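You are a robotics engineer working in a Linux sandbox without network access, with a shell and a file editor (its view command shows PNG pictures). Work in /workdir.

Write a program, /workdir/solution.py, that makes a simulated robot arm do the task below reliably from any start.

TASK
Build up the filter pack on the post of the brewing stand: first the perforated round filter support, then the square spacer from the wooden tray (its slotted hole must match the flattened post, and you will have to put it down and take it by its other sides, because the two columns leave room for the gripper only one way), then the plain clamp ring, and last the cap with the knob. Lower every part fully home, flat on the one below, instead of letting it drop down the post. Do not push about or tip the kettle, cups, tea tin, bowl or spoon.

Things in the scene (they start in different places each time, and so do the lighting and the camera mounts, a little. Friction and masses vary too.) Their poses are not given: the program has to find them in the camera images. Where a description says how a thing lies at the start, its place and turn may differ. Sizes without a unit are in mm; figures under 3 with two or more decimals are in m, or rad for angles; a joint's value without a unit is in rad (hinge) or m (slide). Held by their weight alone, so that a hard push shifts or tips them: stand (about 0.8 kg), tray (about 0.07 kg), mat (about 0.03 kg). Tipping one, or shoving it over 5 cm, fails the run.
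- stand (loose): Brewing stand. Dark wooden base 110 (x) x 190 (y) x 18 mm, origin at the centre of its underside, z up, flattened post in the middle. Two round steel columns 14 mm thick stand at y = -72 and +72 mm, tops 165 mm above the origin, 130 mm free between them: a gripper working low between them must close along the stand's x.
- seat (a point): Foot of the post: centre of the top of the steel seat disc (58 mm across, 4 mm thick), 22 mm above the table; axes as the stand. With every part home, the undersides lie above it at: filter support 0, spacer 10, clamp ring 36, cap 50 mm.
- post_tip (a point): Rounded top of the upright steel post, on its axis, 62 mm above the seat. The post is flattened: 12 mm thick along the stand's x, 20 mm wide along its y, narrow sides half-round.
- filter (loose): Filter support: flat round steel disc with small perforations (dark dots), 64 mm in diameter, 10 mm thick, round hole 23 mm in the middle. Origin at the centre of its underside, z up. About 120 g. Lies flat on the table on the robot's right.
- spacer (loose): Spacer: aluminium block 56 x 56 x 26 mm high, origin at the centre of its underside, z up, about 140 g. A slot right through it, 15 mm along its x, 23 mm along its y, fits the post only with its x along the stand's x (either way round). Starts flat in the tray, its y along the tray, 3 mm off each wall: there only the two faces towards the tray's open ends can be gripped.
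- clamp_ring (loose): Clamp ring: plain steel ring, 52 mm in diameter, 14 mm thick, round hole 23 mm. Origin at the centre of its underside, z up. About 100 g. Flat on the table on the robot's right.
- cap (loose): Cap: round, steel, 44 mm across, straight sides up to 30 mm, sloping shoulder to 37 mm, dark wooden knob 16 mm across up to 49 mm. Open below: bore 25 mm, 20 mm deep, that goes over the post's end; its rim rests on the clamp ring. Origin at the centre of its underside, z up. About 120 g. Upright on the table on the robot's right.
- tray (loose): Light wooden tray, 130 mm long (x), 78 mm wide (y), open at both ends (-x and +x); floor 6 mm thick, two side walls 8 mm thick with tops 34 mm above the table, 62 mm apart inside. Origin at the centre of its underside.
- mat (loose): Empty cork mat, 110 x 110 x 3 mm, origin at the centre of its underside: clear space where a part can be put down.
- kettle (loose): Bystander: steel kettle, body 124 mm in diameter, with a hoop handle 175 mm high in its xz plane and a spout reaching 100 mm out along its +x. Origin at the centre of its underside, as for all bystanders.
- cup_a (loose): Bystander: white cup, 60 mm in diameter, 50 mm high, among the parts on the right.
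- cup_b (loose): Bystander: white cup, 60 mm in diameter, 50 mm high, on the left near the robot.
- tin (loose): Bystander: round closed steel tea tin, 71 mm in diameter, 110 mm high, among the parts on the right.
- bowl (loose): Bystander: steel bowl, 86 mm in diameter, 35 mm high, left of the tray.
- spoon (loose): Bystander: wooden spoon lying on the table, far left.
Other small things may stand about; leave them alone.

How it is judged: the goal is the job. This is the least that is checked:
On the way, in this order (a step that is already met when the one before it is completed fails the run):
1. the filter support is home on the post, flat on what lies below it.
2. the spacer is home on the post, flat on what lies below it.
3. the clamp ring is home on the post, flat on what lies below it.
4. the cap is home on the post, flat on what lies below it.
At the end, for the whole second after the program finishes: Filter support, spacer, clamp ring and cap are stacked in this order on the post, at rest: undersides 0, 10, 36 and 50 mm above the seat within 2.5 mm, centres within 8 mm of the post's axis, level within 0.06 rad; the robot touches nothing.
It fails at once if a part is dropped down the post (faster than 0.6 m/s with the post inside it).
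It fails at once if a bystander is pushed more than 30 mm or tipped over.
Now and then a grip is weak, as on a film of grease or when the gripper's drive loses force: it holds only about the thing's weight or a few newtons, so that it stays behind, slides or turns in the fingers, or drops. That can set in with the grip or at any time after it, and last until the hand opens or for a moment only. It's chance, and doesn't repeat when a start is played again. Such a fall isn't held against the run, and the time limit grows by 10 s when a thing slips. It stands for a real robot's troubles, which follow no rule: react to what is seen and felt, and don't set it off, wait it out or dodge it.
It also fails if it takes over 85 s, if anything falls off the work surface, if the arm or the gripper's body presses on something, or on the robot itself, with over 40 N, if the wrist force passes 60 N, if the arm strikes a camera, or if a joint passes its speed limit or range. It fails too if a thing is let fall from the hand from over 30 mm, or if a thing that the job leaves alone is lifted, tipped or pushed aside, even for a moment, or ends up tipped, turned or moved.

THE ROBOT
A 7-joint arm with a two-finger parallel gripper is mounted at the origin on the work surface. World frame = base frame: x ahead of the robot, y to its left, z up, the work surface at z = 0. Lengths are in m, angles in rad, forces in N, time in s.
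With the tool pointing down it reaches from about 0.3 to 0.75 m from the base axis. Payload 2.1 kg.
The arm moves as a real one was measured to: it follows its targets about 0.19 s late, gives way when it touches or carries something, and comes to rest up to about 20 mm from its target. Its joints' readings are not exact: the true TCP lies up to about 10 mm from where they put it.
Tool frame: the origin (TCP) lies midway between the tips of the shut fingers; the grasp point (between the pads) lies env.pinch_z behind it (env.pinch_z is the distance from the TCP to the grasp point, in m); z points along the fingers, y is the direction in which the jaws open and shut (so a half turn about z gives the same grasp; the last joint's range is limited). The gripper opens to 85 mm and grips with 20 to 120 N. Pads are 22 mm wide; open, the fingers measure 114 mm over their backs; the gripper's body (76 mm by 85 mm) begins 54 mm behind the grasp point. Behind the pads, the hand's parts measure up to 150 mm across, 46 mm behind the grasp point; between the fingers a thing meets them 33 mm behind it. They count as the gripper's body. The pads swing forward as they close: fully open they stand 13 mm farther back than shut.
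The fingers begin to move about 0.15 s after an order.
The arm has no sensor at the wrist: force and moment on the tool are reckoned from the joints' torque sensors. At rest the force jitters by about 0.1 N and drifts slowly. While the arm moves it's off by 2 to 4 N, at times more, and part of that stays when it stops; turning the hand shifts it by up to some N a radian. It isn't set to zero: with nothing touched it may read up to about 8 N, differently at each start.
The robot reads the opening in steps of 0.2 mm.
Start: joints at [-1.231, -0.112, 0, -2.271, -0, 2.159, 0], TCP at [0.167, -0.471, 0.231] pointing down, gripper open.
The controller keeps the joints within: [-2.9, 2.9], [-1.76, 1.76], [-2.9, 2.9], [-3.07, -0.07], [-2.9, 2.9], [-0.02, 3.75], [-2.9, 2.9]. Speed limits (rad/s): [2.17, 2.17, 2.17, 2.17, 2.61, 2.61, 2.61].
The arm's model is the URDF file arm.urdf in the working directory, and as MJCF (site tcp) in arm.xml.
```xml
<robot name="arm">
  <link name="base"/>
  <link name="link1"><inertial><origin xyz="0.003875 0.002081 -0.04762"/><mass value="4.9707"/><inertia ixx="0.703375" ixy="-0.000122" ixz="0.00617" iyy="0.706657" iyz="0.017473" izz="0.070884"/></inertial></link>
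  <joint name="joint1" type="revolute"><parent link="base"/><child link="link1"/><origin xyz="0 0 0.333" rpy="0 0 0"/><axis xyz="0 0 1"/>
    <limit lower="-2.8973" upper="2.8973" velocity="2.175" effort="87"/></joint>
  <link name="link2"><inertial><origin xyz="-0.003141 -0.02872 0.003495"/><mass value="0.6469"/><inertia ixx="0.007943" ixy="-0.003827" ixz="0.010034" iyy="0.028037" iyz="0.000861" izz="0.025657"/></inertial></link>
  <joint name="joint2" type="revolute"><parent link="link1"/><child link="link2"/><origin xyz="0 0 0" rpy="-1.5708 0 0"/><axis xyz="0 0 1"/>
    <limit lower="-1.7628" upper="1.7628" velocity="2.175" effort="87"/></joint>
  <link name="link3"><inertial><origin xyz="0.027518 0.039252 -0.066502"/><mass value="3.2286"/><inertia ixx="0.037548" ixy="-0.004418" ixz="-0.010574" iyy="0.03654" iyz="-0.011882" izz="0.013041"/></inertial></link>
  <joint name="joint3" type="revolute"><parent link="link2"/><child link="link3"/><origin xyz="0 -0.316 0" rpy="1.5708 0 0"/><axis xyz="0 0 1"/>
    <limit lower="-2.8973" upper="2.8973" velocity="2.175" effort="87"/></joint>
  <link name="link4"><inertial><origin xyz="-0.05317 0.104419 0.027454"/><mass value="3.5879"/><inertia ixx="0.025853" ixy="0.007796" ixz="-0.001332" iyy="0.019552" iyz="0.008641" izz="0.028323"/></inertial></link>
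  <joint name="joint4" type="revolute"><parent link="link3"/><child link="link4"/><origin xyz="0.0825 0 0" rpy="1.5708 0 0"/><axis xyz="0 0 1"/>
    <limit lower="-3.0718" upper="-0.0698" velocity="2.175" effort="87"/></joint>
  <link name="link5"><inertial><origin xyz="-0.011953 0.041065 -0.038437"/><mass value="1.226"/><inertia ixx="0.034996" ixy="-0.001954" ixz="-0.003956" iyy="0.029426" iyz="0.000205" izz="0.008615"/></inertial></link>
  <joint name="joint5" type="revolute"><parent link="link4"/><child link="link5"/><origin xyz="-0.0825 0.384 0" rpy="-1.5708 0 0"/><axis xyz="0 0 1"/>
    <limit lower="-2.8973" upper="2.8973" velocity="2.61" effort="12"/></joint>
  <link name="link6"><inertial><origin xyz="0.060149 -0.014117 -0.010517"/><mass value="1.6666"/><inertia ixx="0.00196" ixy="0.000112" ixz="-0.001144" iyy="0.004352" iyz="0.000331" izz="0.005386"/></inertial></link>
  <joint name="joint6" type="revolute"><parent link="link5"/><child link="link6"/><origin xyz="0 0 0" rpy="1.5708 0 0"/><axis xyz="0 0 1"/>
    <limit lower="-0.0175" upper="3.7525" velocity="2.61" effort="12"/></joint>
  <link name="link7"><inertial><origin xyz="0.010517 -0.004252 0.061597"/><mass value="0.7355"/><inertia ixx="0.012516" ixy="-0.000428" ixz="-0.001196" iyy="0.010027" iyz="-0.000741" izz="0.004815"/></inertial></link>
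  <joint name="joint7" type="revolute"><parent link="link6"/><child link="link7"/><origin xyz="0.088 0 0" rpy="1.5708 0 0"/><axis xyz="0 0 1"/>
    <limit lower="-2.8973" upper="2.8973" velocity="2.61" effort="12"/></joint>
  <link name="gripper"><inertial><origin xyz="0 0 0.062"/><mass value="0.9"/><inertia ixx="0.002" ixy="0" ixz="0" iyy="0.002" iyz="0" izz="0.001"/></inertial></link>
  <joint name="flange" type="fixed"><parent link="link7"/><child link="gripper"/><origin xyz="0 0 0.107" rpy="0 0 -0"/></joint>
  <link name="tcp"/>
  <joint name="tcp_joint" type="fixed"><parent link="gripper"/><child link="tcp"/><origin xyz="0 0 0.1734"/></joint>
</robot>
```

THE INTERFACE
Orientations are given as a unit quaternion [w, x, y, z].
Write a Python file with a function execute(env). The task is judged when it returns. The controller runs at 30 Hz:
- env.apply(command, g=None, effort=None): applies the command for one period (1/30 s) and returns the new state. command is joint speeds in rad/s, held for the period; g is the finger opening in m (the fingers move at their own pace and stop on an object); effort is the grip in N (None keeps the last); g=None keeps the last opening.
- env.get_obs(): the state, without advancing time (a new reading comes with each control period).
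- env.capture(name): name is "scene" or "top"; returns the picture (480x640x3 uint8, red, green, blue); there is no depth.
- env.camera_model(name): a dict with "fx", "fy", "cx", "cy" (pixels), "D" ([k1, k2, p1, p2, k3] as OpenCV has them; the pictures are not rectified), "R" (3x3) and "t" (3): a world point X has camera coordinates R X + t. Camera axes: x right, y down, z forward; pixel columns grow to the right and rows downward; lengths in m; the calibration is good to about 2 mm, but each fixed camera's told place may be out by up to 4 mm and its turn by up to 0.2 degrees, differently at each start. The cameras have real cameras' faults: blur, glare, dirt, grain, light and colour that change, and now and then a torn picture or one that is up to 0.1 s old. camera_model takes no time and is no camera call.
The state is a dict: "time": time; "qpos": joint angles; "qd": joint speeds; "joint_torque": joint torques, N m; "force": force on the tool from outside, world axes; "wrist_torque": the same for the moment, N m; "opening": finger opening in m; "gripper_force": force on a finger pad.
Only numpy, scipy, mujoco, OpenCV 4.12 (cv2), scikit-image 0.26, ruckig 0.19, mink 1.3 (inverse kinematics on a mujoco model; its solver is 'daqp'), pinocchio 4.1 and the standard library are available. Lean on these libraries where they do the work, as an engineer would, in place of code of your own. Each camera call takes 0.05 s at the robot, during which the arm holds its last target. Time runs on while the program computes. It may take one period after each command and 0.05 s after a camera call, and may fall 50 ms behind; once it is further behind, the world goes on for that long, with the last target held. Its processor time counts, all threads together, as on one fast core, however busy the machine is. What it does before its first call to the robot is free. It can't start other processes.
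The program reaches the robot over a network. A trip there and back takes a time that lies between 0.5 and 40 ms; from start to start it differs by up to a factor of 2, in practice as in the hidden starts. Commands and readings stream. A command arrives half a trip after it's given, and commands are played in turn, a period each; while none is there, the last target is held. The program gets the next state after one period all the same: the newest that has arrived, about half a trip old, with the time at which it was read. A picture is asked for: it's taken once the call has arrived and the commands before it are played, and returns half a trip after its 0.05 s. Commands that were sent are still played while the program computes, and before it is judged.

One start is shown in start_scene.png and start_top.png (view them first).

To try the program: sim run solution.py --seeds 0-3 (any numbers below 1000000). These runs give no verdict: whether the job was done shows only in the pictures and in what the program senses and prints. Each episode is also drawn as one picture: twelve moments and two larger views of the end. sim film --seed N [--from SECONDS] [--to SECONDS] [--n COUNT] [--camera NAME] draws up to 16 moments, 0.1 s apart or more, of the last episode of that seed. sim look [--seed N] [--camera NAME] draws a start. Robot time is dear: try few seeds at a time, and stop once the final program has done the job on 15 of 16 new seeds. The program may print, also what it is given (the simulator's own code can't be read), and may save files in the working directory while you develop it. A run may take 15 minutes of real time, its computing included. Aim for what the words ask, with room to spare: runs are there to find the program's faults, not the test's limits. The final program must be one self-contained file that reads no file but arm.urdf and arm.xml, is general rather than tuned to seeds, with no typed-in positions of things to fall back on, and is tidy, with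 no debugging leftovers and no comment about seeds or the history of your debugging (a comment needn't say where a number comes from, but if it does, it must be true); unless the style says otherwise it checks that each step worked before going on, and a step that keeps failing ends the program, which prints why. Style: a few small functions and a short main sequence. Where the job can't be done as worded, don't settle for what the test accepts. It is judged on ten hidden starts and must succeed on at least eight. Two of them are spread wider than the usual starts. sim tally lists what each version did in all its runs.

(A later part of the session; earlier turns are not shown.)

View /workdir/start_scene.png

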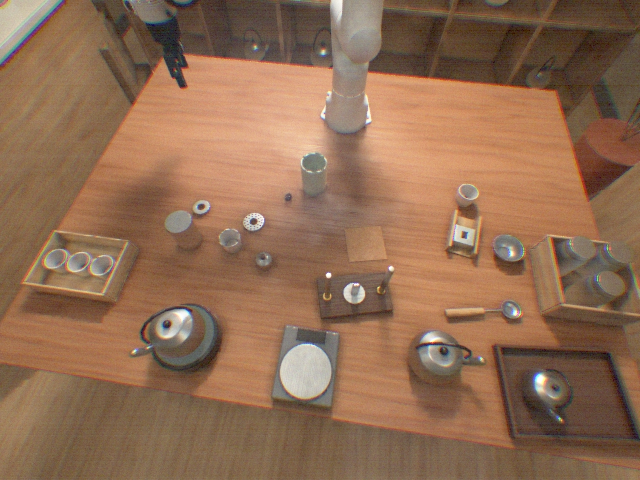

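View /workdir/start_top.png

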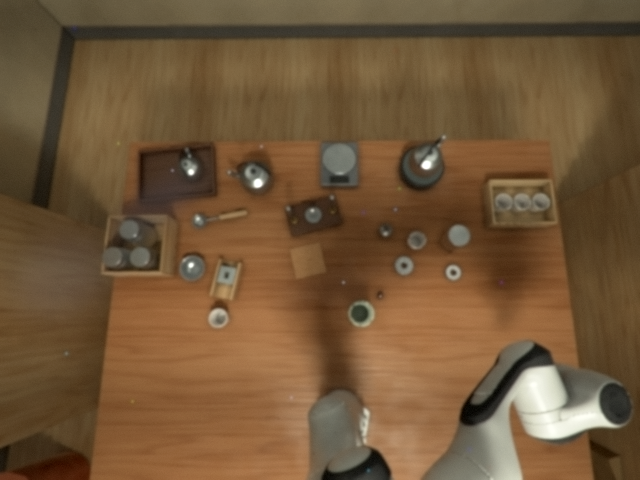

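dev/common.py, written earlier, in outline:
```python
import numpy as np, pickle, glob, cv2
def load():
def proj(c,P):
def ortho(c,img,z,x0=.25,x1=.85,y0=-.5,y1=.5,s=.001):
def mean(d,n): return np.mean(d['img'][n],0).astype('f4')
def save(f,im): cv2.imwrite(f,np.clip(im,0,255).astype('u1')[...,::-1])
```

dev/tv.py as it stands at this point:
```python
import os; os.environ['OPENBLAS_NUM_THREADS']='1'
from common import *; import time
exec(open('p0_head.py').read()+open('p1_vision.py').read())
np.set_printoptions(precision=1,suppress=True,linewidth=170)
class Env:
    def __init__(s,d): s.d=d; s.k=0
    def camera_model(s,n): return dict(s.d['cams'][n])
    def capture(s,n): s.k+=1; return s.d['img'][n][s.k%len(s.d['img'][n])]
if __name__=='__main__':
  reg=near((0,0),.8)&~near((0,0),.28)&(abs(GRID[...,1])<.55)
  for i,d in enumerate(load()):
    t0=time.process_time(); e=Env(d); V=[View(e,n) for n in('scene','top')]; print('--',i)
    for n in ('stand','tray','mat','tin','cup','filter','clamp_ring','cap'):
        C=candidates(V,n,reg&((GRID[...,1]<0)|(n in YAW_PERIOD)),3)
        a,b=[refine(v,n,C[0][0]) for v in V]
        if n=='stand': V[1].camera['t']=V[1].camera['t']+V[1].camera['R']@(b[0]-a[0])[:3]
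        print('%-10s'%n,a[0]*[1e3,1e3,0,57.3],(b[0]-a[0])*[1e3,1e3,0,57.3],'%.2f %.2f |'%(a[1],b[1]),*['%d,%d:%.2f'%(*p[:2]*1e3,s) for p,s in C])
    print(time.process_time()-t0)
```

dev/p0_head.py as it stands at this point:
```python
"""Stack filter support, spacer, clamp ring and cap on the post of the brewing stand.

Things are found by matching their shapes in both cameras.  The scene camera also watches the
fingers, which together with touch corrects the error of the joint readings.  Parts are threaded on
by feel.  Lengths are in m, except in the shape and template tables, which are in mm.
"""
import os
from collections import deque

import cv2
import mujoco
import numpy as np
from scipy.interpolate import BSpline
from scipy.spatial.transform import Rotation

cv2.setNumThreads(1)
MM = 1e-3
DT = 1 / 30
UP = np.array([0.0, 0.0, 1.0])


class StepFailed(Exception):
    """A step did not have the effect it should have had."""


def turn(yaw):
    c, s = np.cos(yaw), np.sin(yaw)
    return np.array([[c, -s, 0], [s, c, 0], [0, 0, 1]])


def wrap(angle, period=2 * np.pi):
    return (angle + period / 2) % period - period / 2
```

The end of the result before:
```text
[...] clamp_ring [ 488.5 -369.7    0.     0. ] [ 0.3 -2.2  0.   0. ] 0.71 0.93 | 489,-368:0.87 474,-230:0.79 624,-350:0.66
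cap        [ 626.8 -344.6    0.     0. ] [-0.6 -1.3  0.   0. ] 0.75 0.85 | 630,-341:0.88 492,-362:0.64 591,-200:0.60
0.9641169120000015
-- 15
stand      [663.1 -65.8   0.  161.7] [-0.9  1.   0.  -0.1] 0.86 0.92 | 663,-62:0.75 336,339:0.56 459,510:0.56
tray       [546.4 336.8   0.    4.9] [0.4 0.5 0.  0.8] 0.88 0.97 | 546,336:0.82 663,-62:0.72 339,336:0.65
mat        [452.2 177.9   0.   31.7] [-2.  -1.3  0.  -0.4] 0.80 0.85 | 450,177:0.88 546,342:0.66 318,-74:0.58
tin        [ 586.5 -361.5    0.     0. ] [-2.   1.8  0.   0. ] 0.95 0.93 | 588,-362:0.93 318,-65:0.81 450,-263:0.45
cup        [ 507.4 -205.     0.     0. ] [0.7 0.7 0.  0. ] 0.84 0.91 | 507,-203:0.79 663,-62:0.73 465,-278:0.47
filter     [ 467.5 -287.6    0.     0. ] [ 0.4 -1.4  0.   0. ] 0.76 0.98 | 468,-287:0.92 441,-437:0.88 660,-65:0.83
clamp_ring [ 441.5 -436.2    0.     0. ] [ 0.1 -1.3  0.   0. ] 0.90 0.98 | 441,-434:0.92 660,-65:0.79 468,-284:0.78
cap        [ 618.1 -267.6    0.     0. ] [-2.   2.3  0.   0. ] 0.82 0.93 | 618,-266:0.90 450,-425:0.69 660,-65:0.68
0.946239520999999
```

```bash
cd /workdir/dev; cat > z.py <<'E'
from tv import *
caps=[(588,-184),(661,-186),(540,-317),(474,-163),(523,-246),(563,-210),(568,-372),(585,-291),(485,-158),(391,-287),(499,-417),(528,-179),(408,-239),(406,-128),(627,-345),(618,-268)]
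def tile(v,shape,n=36,z=7,img=None):
    P=np.vstack(sum(shape,[])); uv=v.project(P); u=np.rint((uv.min(0)+uv.max(0))/2).astype(int)-n//2
    im=cv2.copyMakeBorder(v.rgb if img is None else img,100,100,100,100,0)[u[1]+100:u[1]+100+n,u[0]+100:u[0]+100+n].astype('f4'); im=np.clip(im*120/np.median(im[...,1]),0,255).astype('u1')
    a=cv2.resize(im,None,fx=z,fy=z,interpolation=cv2.INTER_CUBIC); b=a.copy()
    for s in sum(shape,[]): cv2.polylines(b,[cv2.convexHull(((v.project(s)-u+.5)*z).astype('i4'))],True,(0,255,0),1)
    return a,b
if __name__=='__main__':
  T=[]
  for d,c in zip(load(),caps):
    e=Env(d); v=View(e,'scene'); p,_=refine(v,'cap',np.r_[np.array(c)/1e3,0,0]); T.append(np.vstack(tile(v,posed('cap',p))+tile(View(e,'top'),posed('cap',p))[:1]))
  save('a.png',np.vstack([np.hstack(T[:8]),np.hstack(T[8:])]))
E
python z.py
```

View /workdir/dev/a.png

View /workdir/pics/film_17_0.png

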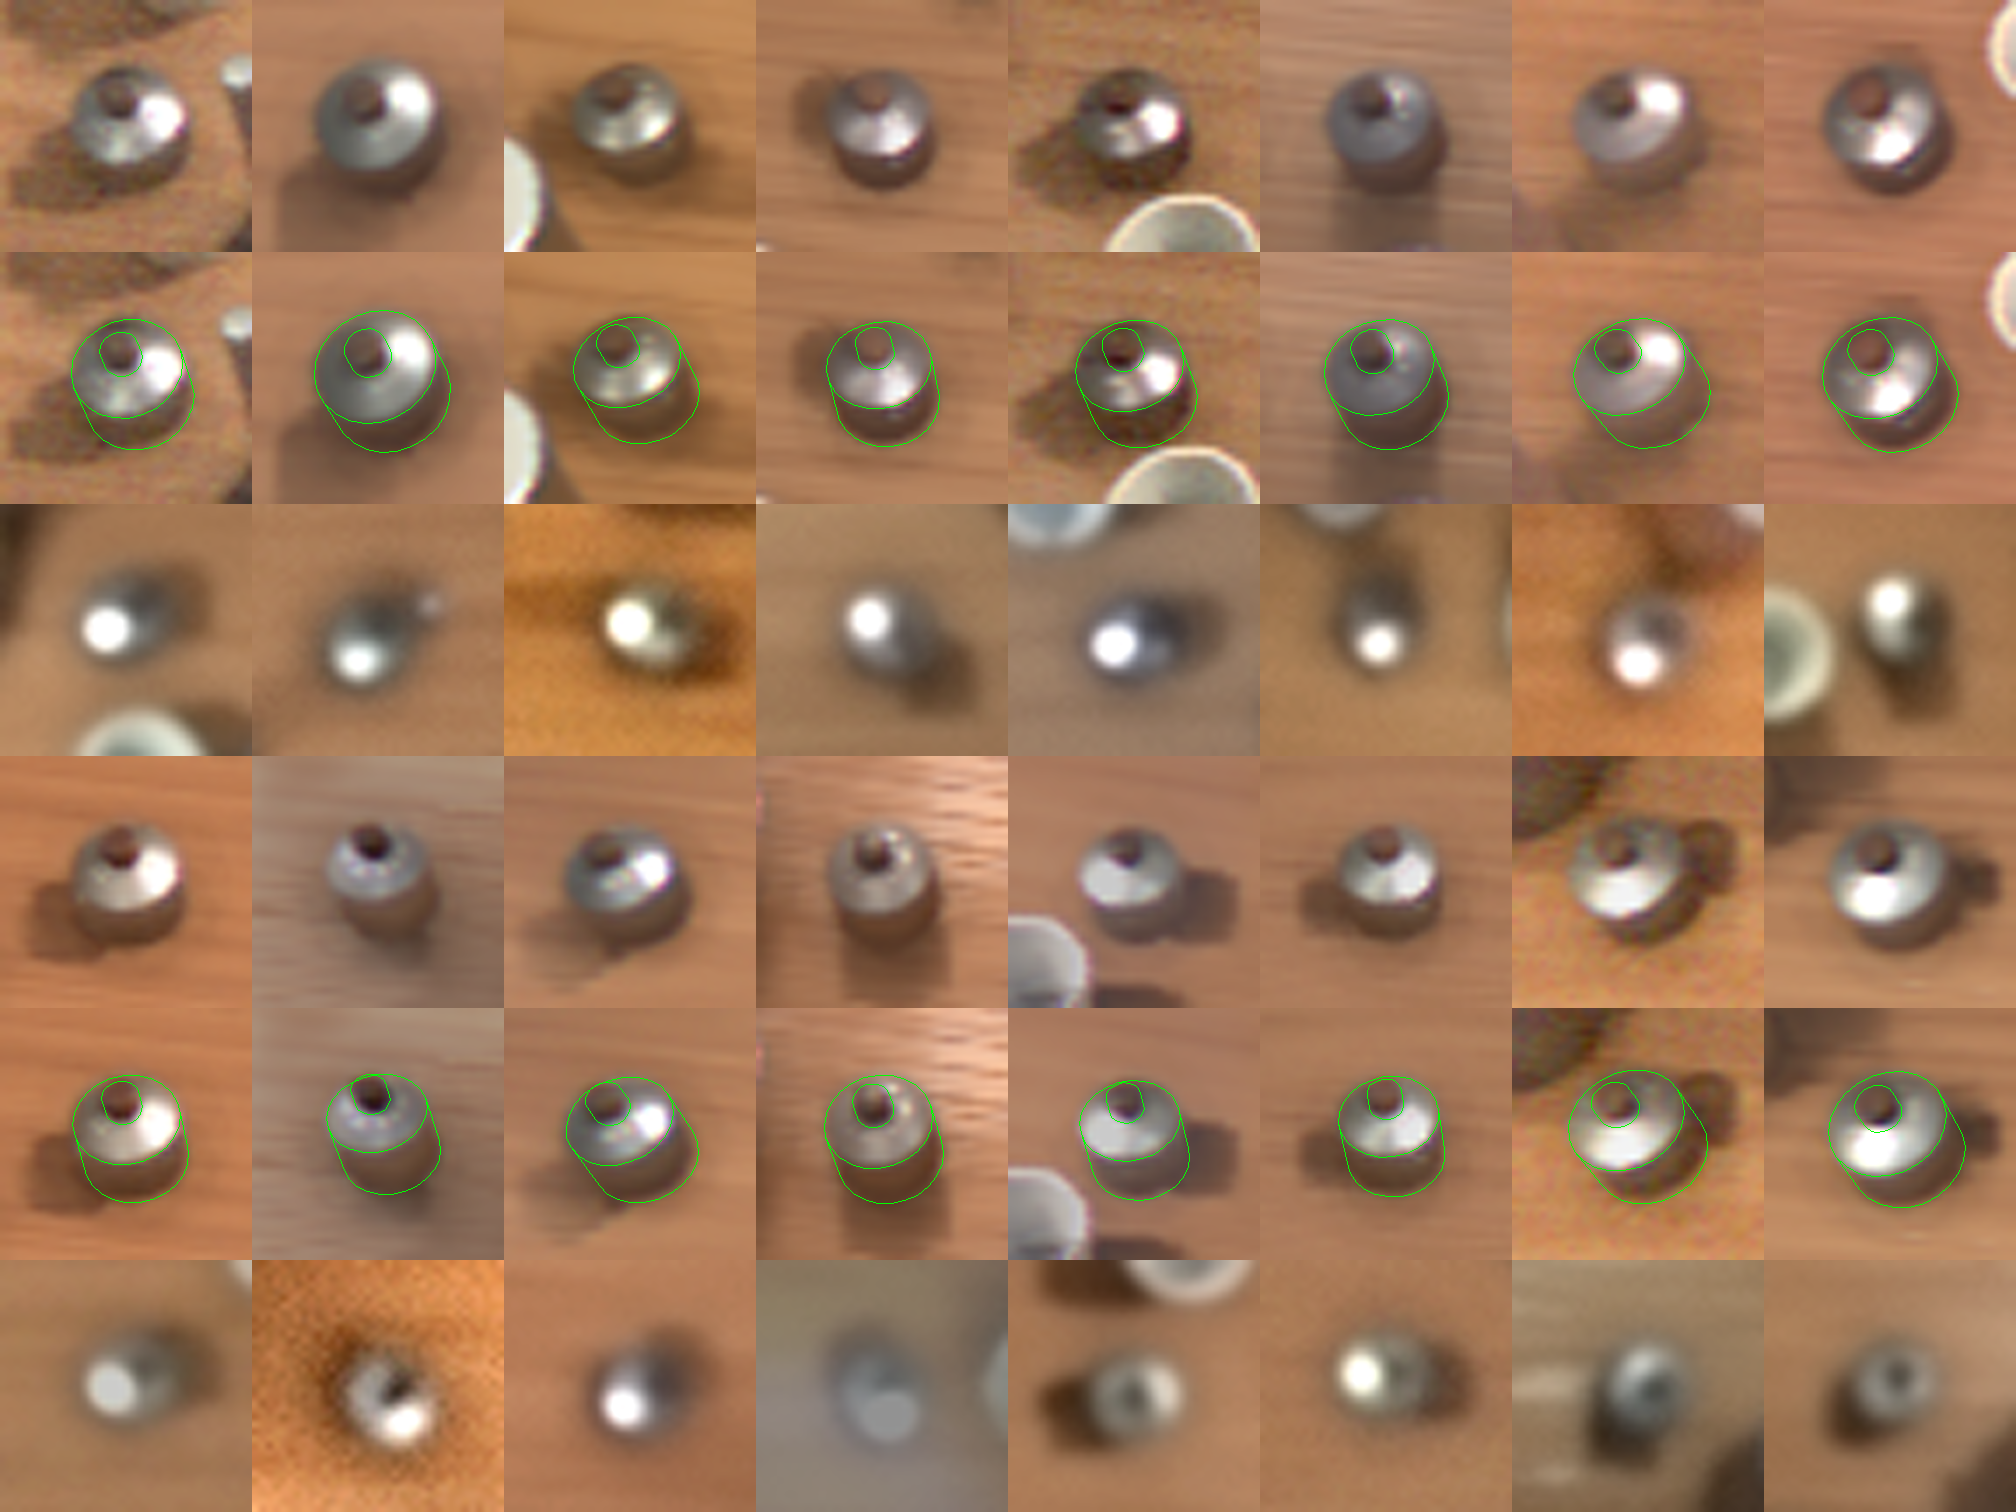

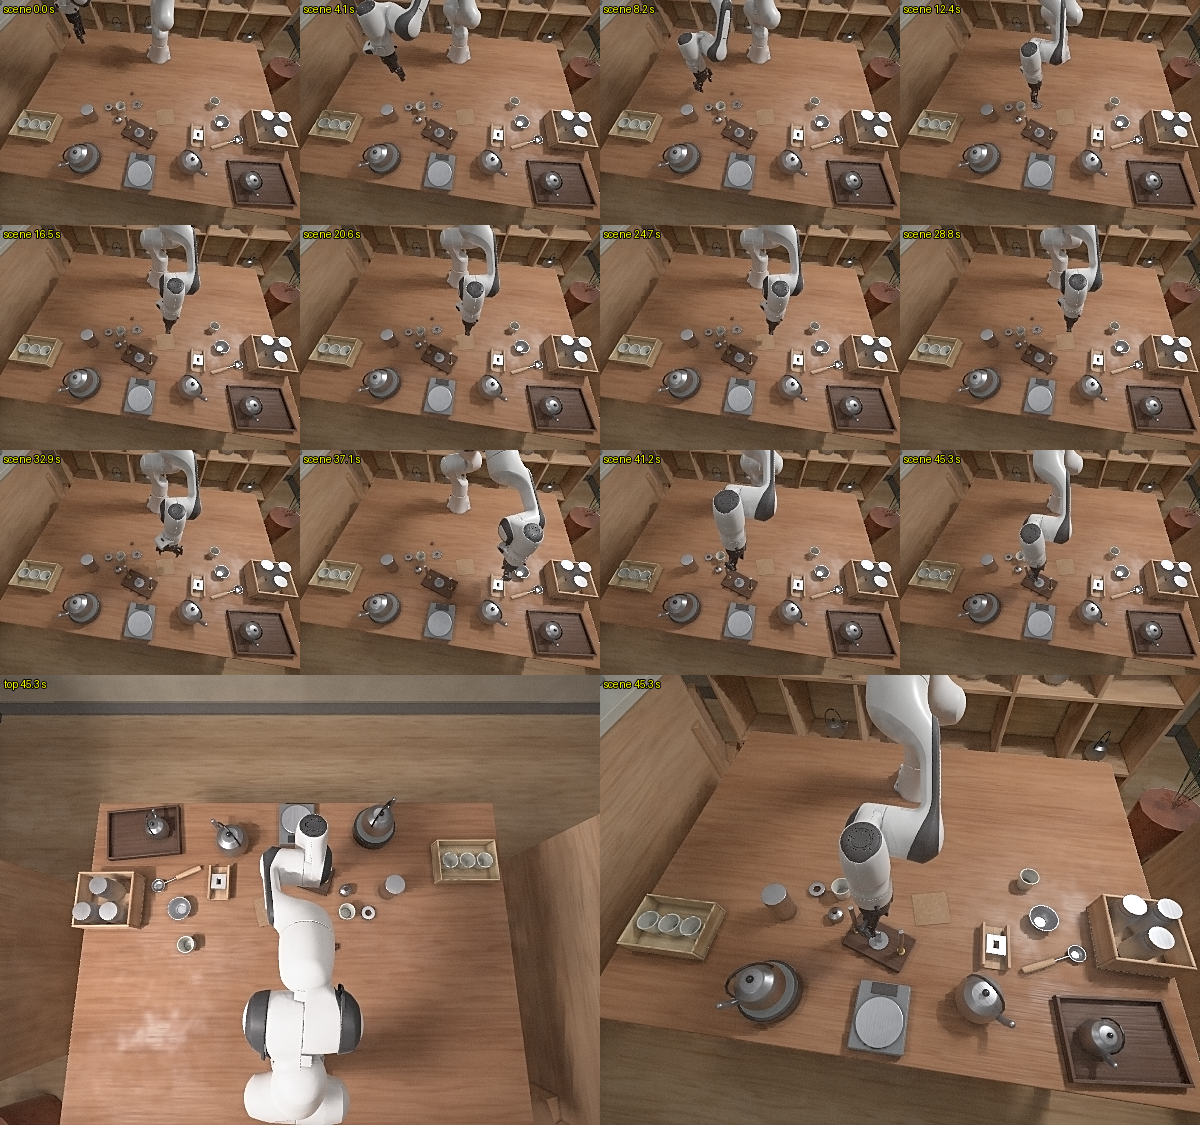

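```bash
cd /workdir/dev; cat > p2_arm.py <<'E'
# ---------------------------------------------------------------------------------------- arm

# The arm acts like springs and dampers at the joints and at the flange, with dry joint friction.
JOINT_SPRING, FLANGE_SPRING = np.diag([40, 30, 50, 25, 35, 25, 10]), np.diag([400] * 3 + [15] * 3)
JOINT_DAMPER, FLANGE_DAMPER = np.diag([4, 6, 5, 5, 3, 2, 1]), np.diag([37] * 3 + [2] * 3)
FRICTION = np.array([0.8, 1.0, 0.0, 0.8, 0.5, 0.6, 0.33])
FLANGE = 0.1734
WORKING = [0, 1, 3, 4, 5, 6]  # joint 3 stays at rest
GAIN = dict(ff=0.8, v0=0.01, e0=0.006, kp=400, ki=3000)


class Arm:
    """Follows poses [x, y, z, yaw] of the downward tool, and learns the error of its joint readings."""

    def __init__(self, env):
        self.model = mujoco.MjModel.from_xml_path("arm.xml")
        self.data = mujoco.MjData(self.model)
        self.env, self.state = env, env.get_obs()
        self.error = np.zeros(10)  # offsets of the seven joints, and a shift of the whole arm
        self.doubt = np.diag([0.005] * 7 + [0.004, 0.004, 0.002]) ** 2
        self.q, self.sent = self.state["qpos"].copy(), self.state["qpos"].copy()
        self.speed, self.push = np.zeros(7), np.zeros(3)
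        self.history = deque([self.q] * 3, 3)
        self.goal = self.pose

    def kinematics(self, q):
        self.data.qpos[:] = q + self.error[:7]
        mujoco.mj_fwdPosition(self.model, self.data)
        jacobian = np.zeros((6, 7))
        mujoco.mj_jacSite(self.model, self.data, jacobian[:3], jacobian[3:], 0)
        return self.data.site_xpos[0] + self.error[7:], self.data.site_xmat[0].reshape(3, 3).copy(), jacobian

    def pose_at(self, q):
        position, rotation, _ = self.kinematics(q)
        rough = q[0] + q[2] - q[6]
        return np.r_[position, rough + wrap(np.arctan2(rotation[1, 0], rotation[0, 0]) - rough)]

    @property
    def pose(self):
        return self.pose_at(self.state["qpos"])

    def learn(self, directions, offsets, noise):
        """Kalman update: the TCP was found this far from where it was believed, along these directions."""
        rows = directions @ np.c_[self.kinematics(self.state["qpos"])[2][:3], np.eye(3)]
        self.doubt[7:, 7:] += (0.5 * MM) ** 2 * np.eye(3)
        gain = self.doubt @ rows.T @ np.linalg.inv(rows @ self.doubt @ rows.T + noise ** 2 * np.eye(len(rows)))
        self.error += gain @ offsets
        self.doubt -= gain @ rows @ self.doubt
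        self.goal = self.pose_at(self.q)

    def correction(self, q, position, rotation):
        """The joint step, and the tool's shift, that lead from q to a tool frame."""
        now, facing, jacobian = self.kinematics(q)
        twist = np.r_[position - now, np.cross(facing.T, rotation.T).sum(0) / 2]
        step = np.zeros(7)
        step[WORKING] = np.linalg.solve(jacobian[:, WORKING], twist)
        return step, twist[:3]

    def step(self, goal=None, opening=None, effort=None, firm=(1, 1, 1)):
        """One control period.  Along world axes that are not firm the arm keeps its natural give."""
        self.goal = self.goal if goal is None else np.array(goal)
        q = self.q
        for _ in range(2):
            q = q + self.correction(q, self.goal[:3], turn(self.goal[3]) * (1, -1, -1))[0]
        speed = (q - self.q) / DT
        self.history.append(q)
        behind, shift = self.correction(self.state["qpos"], *self.kinematics(self.history[0])[:2])
        shift = np.clip(shift, -5 * MM, 5 * MM) * firm
        self.push = np.clip(self.push + GAIN['ki'] * shift * DT, -5, 5)

        _, rotation, tool = self.kinematics(q)
        flange = np.vstack([tool[:3] - FLANGE * np.cross(tool[3:].T, rotation[:, 2]).T, tool[3:]])
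        torque = np.zeros(7)
        mujoco.mj_mulM(self.model, self.data, torque, np.clip((speed - self.speed) / DT, -5, 5))
        torque += (JOINT_DAMPER + flange.T @ FLANGE_DAMPER @ flange) @ speed
        torque += GAIN['ff'] * FRICTION * np.clip(speed / GAIN['v0'] + behind / GAIN['e0'], -1, 1)
        torque += tool[:3].T @ (self.push + GAIN['kp'] * shift)
        target = q + np.linalg.solve(JOINT_SPRING + flange.T @ FLANGE_SPRING @ flange, torque)

        command = np.clip((target - self.sent) / DT, -1.7, 1.7)
        self.q, self.speed, self.sent = q, speed, self.sent + command * DT
        self.state = self.env.apply(command, opening, effort)

    def hold(self, seconds, **order):
        for _ in range(round(seconds / DT)):
            self.step(**order)

    def move(self, *poses, speed=0.45, **order):
        """Go smoothly through poses, rounding the corners."""
        for pose in trajectory([self.goal, *poses], speed):
            self.step(pose, **order)


def trajectory(poses, speed, acceleration=1.5, turn_rate=1.5):
    """Straight legs with soft ends; each leg starts while the one before it is fading out."""
    poses, legs, end, last = np.array(poses), [], 0, 0
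    for a, b in zip(poses, poses[1:]):
        length = np.linalg.norm((b - a)[:3])
        twist = abs(b[3] - a[3] - np.arctan2(b[1], b[0]) + np.arctan2(a[1], a[0]))
        time = max(1.6 * length / speed, np.sqrt(5 * length / acceleration), 1.6 * twist / turn_rate, 0.2)
        start = end - 0.3 * min(last, time)
        legs.append((start, time, b - a))
        end, last = start + time, time
    t = np.arange(DT, end + DT, DT)[:, None]
    return poses[0] + sum(change * betainc(2.3, 2.3, np.clip((t - start) / time, 0, 1)) for start, time, change in legs)


E
sed -i 's/from scipy.interpolate import BSpline/from scipy.special import betainc/' p0_head.py
cat > ls.py <<'E'
import os; os.environ['OPENBLAS_NUM_THREADS']='1'
from common import *
exec(open('p0_head.py').read()+open('p2_arm.py').read()); os.chdir('..')
np.set_printoptions(precision=2,suppress=True,linewidth=170)
class L:
    def __init__(s,fs=1,dl=.05):
        s.m=m=mujoco.MjModel.from_xml_path('arm.xml'); m.opt.gravity[:]=0; m.dof_frictionloss[:]=np.array([.8,1.05,1,.8,.7,.61,.33])*fs; m.opt.noslip_iterations=3; m.dof_damping[:]=.1
        s.d=mujoco.MjData(m); s.d.qpos[:]=[-1.231,-.112,0,-2.271,0,2.159,0]; s.T=[0];s.Q=[s.d.qpos.copy()]; s.dl=dl; m.opt.timestep=1/480; mujoco.mj_forward(m,s.d); s.log=[]
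    def get_obs(s): return dict(qpos=s.d.qpos.copy(),time=s.d.time)
    def apply(s,v,g,e):
        m,d=s.m,s.d; s.Q.append(s.Q[-1]+v/30)
        for _ in range(16):
            k=max(0,(d.time-s.dl)*30); i=int(k); qc=s.Q[i]+(k-i)*(s.Q[i+1]-s.Q[i])
            J=np.zeros((6,7)); mujoco.mj_jacBody(m,d,J[:3],J[3:],8)
            d.qfrc_applied[:]=(JOINT_SPRING+J.T@FLANGE_SPRING@J)@(qc-d.qpos)-(JOINT_DAMPER+J.T@FLANGE_DAMPER@J)@d.qvel-1.7*J[2]; mujoco.mj_step(m,d)
        s.log.append((s.arm.goal,s.arm.pose_at(d.qpos))); return s.get_obs()
def run(fs,dl):
    e=L(fs,dl); a=e.arm=Arm(e); E=[];S=[]
    for p in ([.45,-.3,.06,-.6],[.65,0,.1,-1.57],[.55,.3,.07,-1.],[.45,.1,.04,.5]):
        p=np.array(p); a.move(np.r_[a.goal[:2],.2,a.goal[3]],np.r_[p[:2],.2,p[3]],p); a.hold(.2); E.append(np.linalg.norm((a.pose-p)[:3]))
        for k in range(30): a.step(a.goal-[0,0,.001,0]); S.append(np.linalg.norm((a.pose-p)[:2]))
    l=np.array(e.log); err=(l[2:,1]-l[:-2,0])*1e3
    return err,np.array([np.mean(E)*1e3,np.mean(S)*1e3,np.max(S)*1e3,abs(err[:,:3]).max()])
G=dict(GAIN)
for ch in ({},{'ff':1},{'ff':.6},{'e0':.003},{'e0':.012},{'kp':0},{'kp':800},{'ki':1000},{'ki':6000},{'v0':.03}):
    GAIN.update(G);GAIN.update(ch); print(ch,*[run(*c)[1] for c in((1,.06),(.7,.09),(1.4,.06))])
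GAIN.update(G); e=[run(*c)[0] for c in((1,.06),(.7,.09),(1.4,.06))]; plot('dev/a.png',np.arange(len(e[0]))/30,[('e',x[:,:3]) for x in e])
E
python ls.py
```

View /workdir/dev/a.png

```text
{} [ 4.74  2.64  5.46 18.67] [10.24  5.55 10.22 19.18] [ 5.96  2.85  6.34 18.57]
{'ff': 1} [ 4.24  2.34  4.11 18.64] [ 9.95  5.72 10.91 19.87] [ 5.5   2.74  6.19 18.39]
{'ff': 0.6} [ 5.6   2.74  6.21 18.89] [10.5   5.05 10.23 18.35] [ 6.09  2.82  6.33 18.72]
{'e0': 0.003} [ 4.75  2.86  6.04 18.74] [10.56  6.08  9.79 19.34] [ 5.88  2.84  6.41 18.65]
{'e0': 0.012} [ 4.77  2.45  5.5  18.74] [10.14  5.22 10.41 19.14] [ 6.05  2.82  6.19 18.52]
{'kp': 0} [ 6.95  3.48  8.11 15.81] [11.47  4.32  8.51 18.71] [ 7.15  3.34  6.12 15.03]
{'kp': 800} [ 7.71  6.91 11.02 21.35] [13.93 10.19 18.71 21.93] [ 6.92  5.92 12.65 18.94]
{'ki': 1000} [ 3.46  1.65  3.5  12.61] [ 5.52  2.35  5.28 15.23] [ 4.27  2.36  5.68 12.17]
{'ki': 6000} [12.36  9.9  18.4  21.1 ] [17.06 13.46 22.38 26.95] [ 9.44  8.44 14.91 19.11]
{'v0': 0.03} [ 4.77  2.71  5.83 18.59] [10.13  5.08  9.15 19.08] [ 5.76  2.76  6.21 18.54]
```

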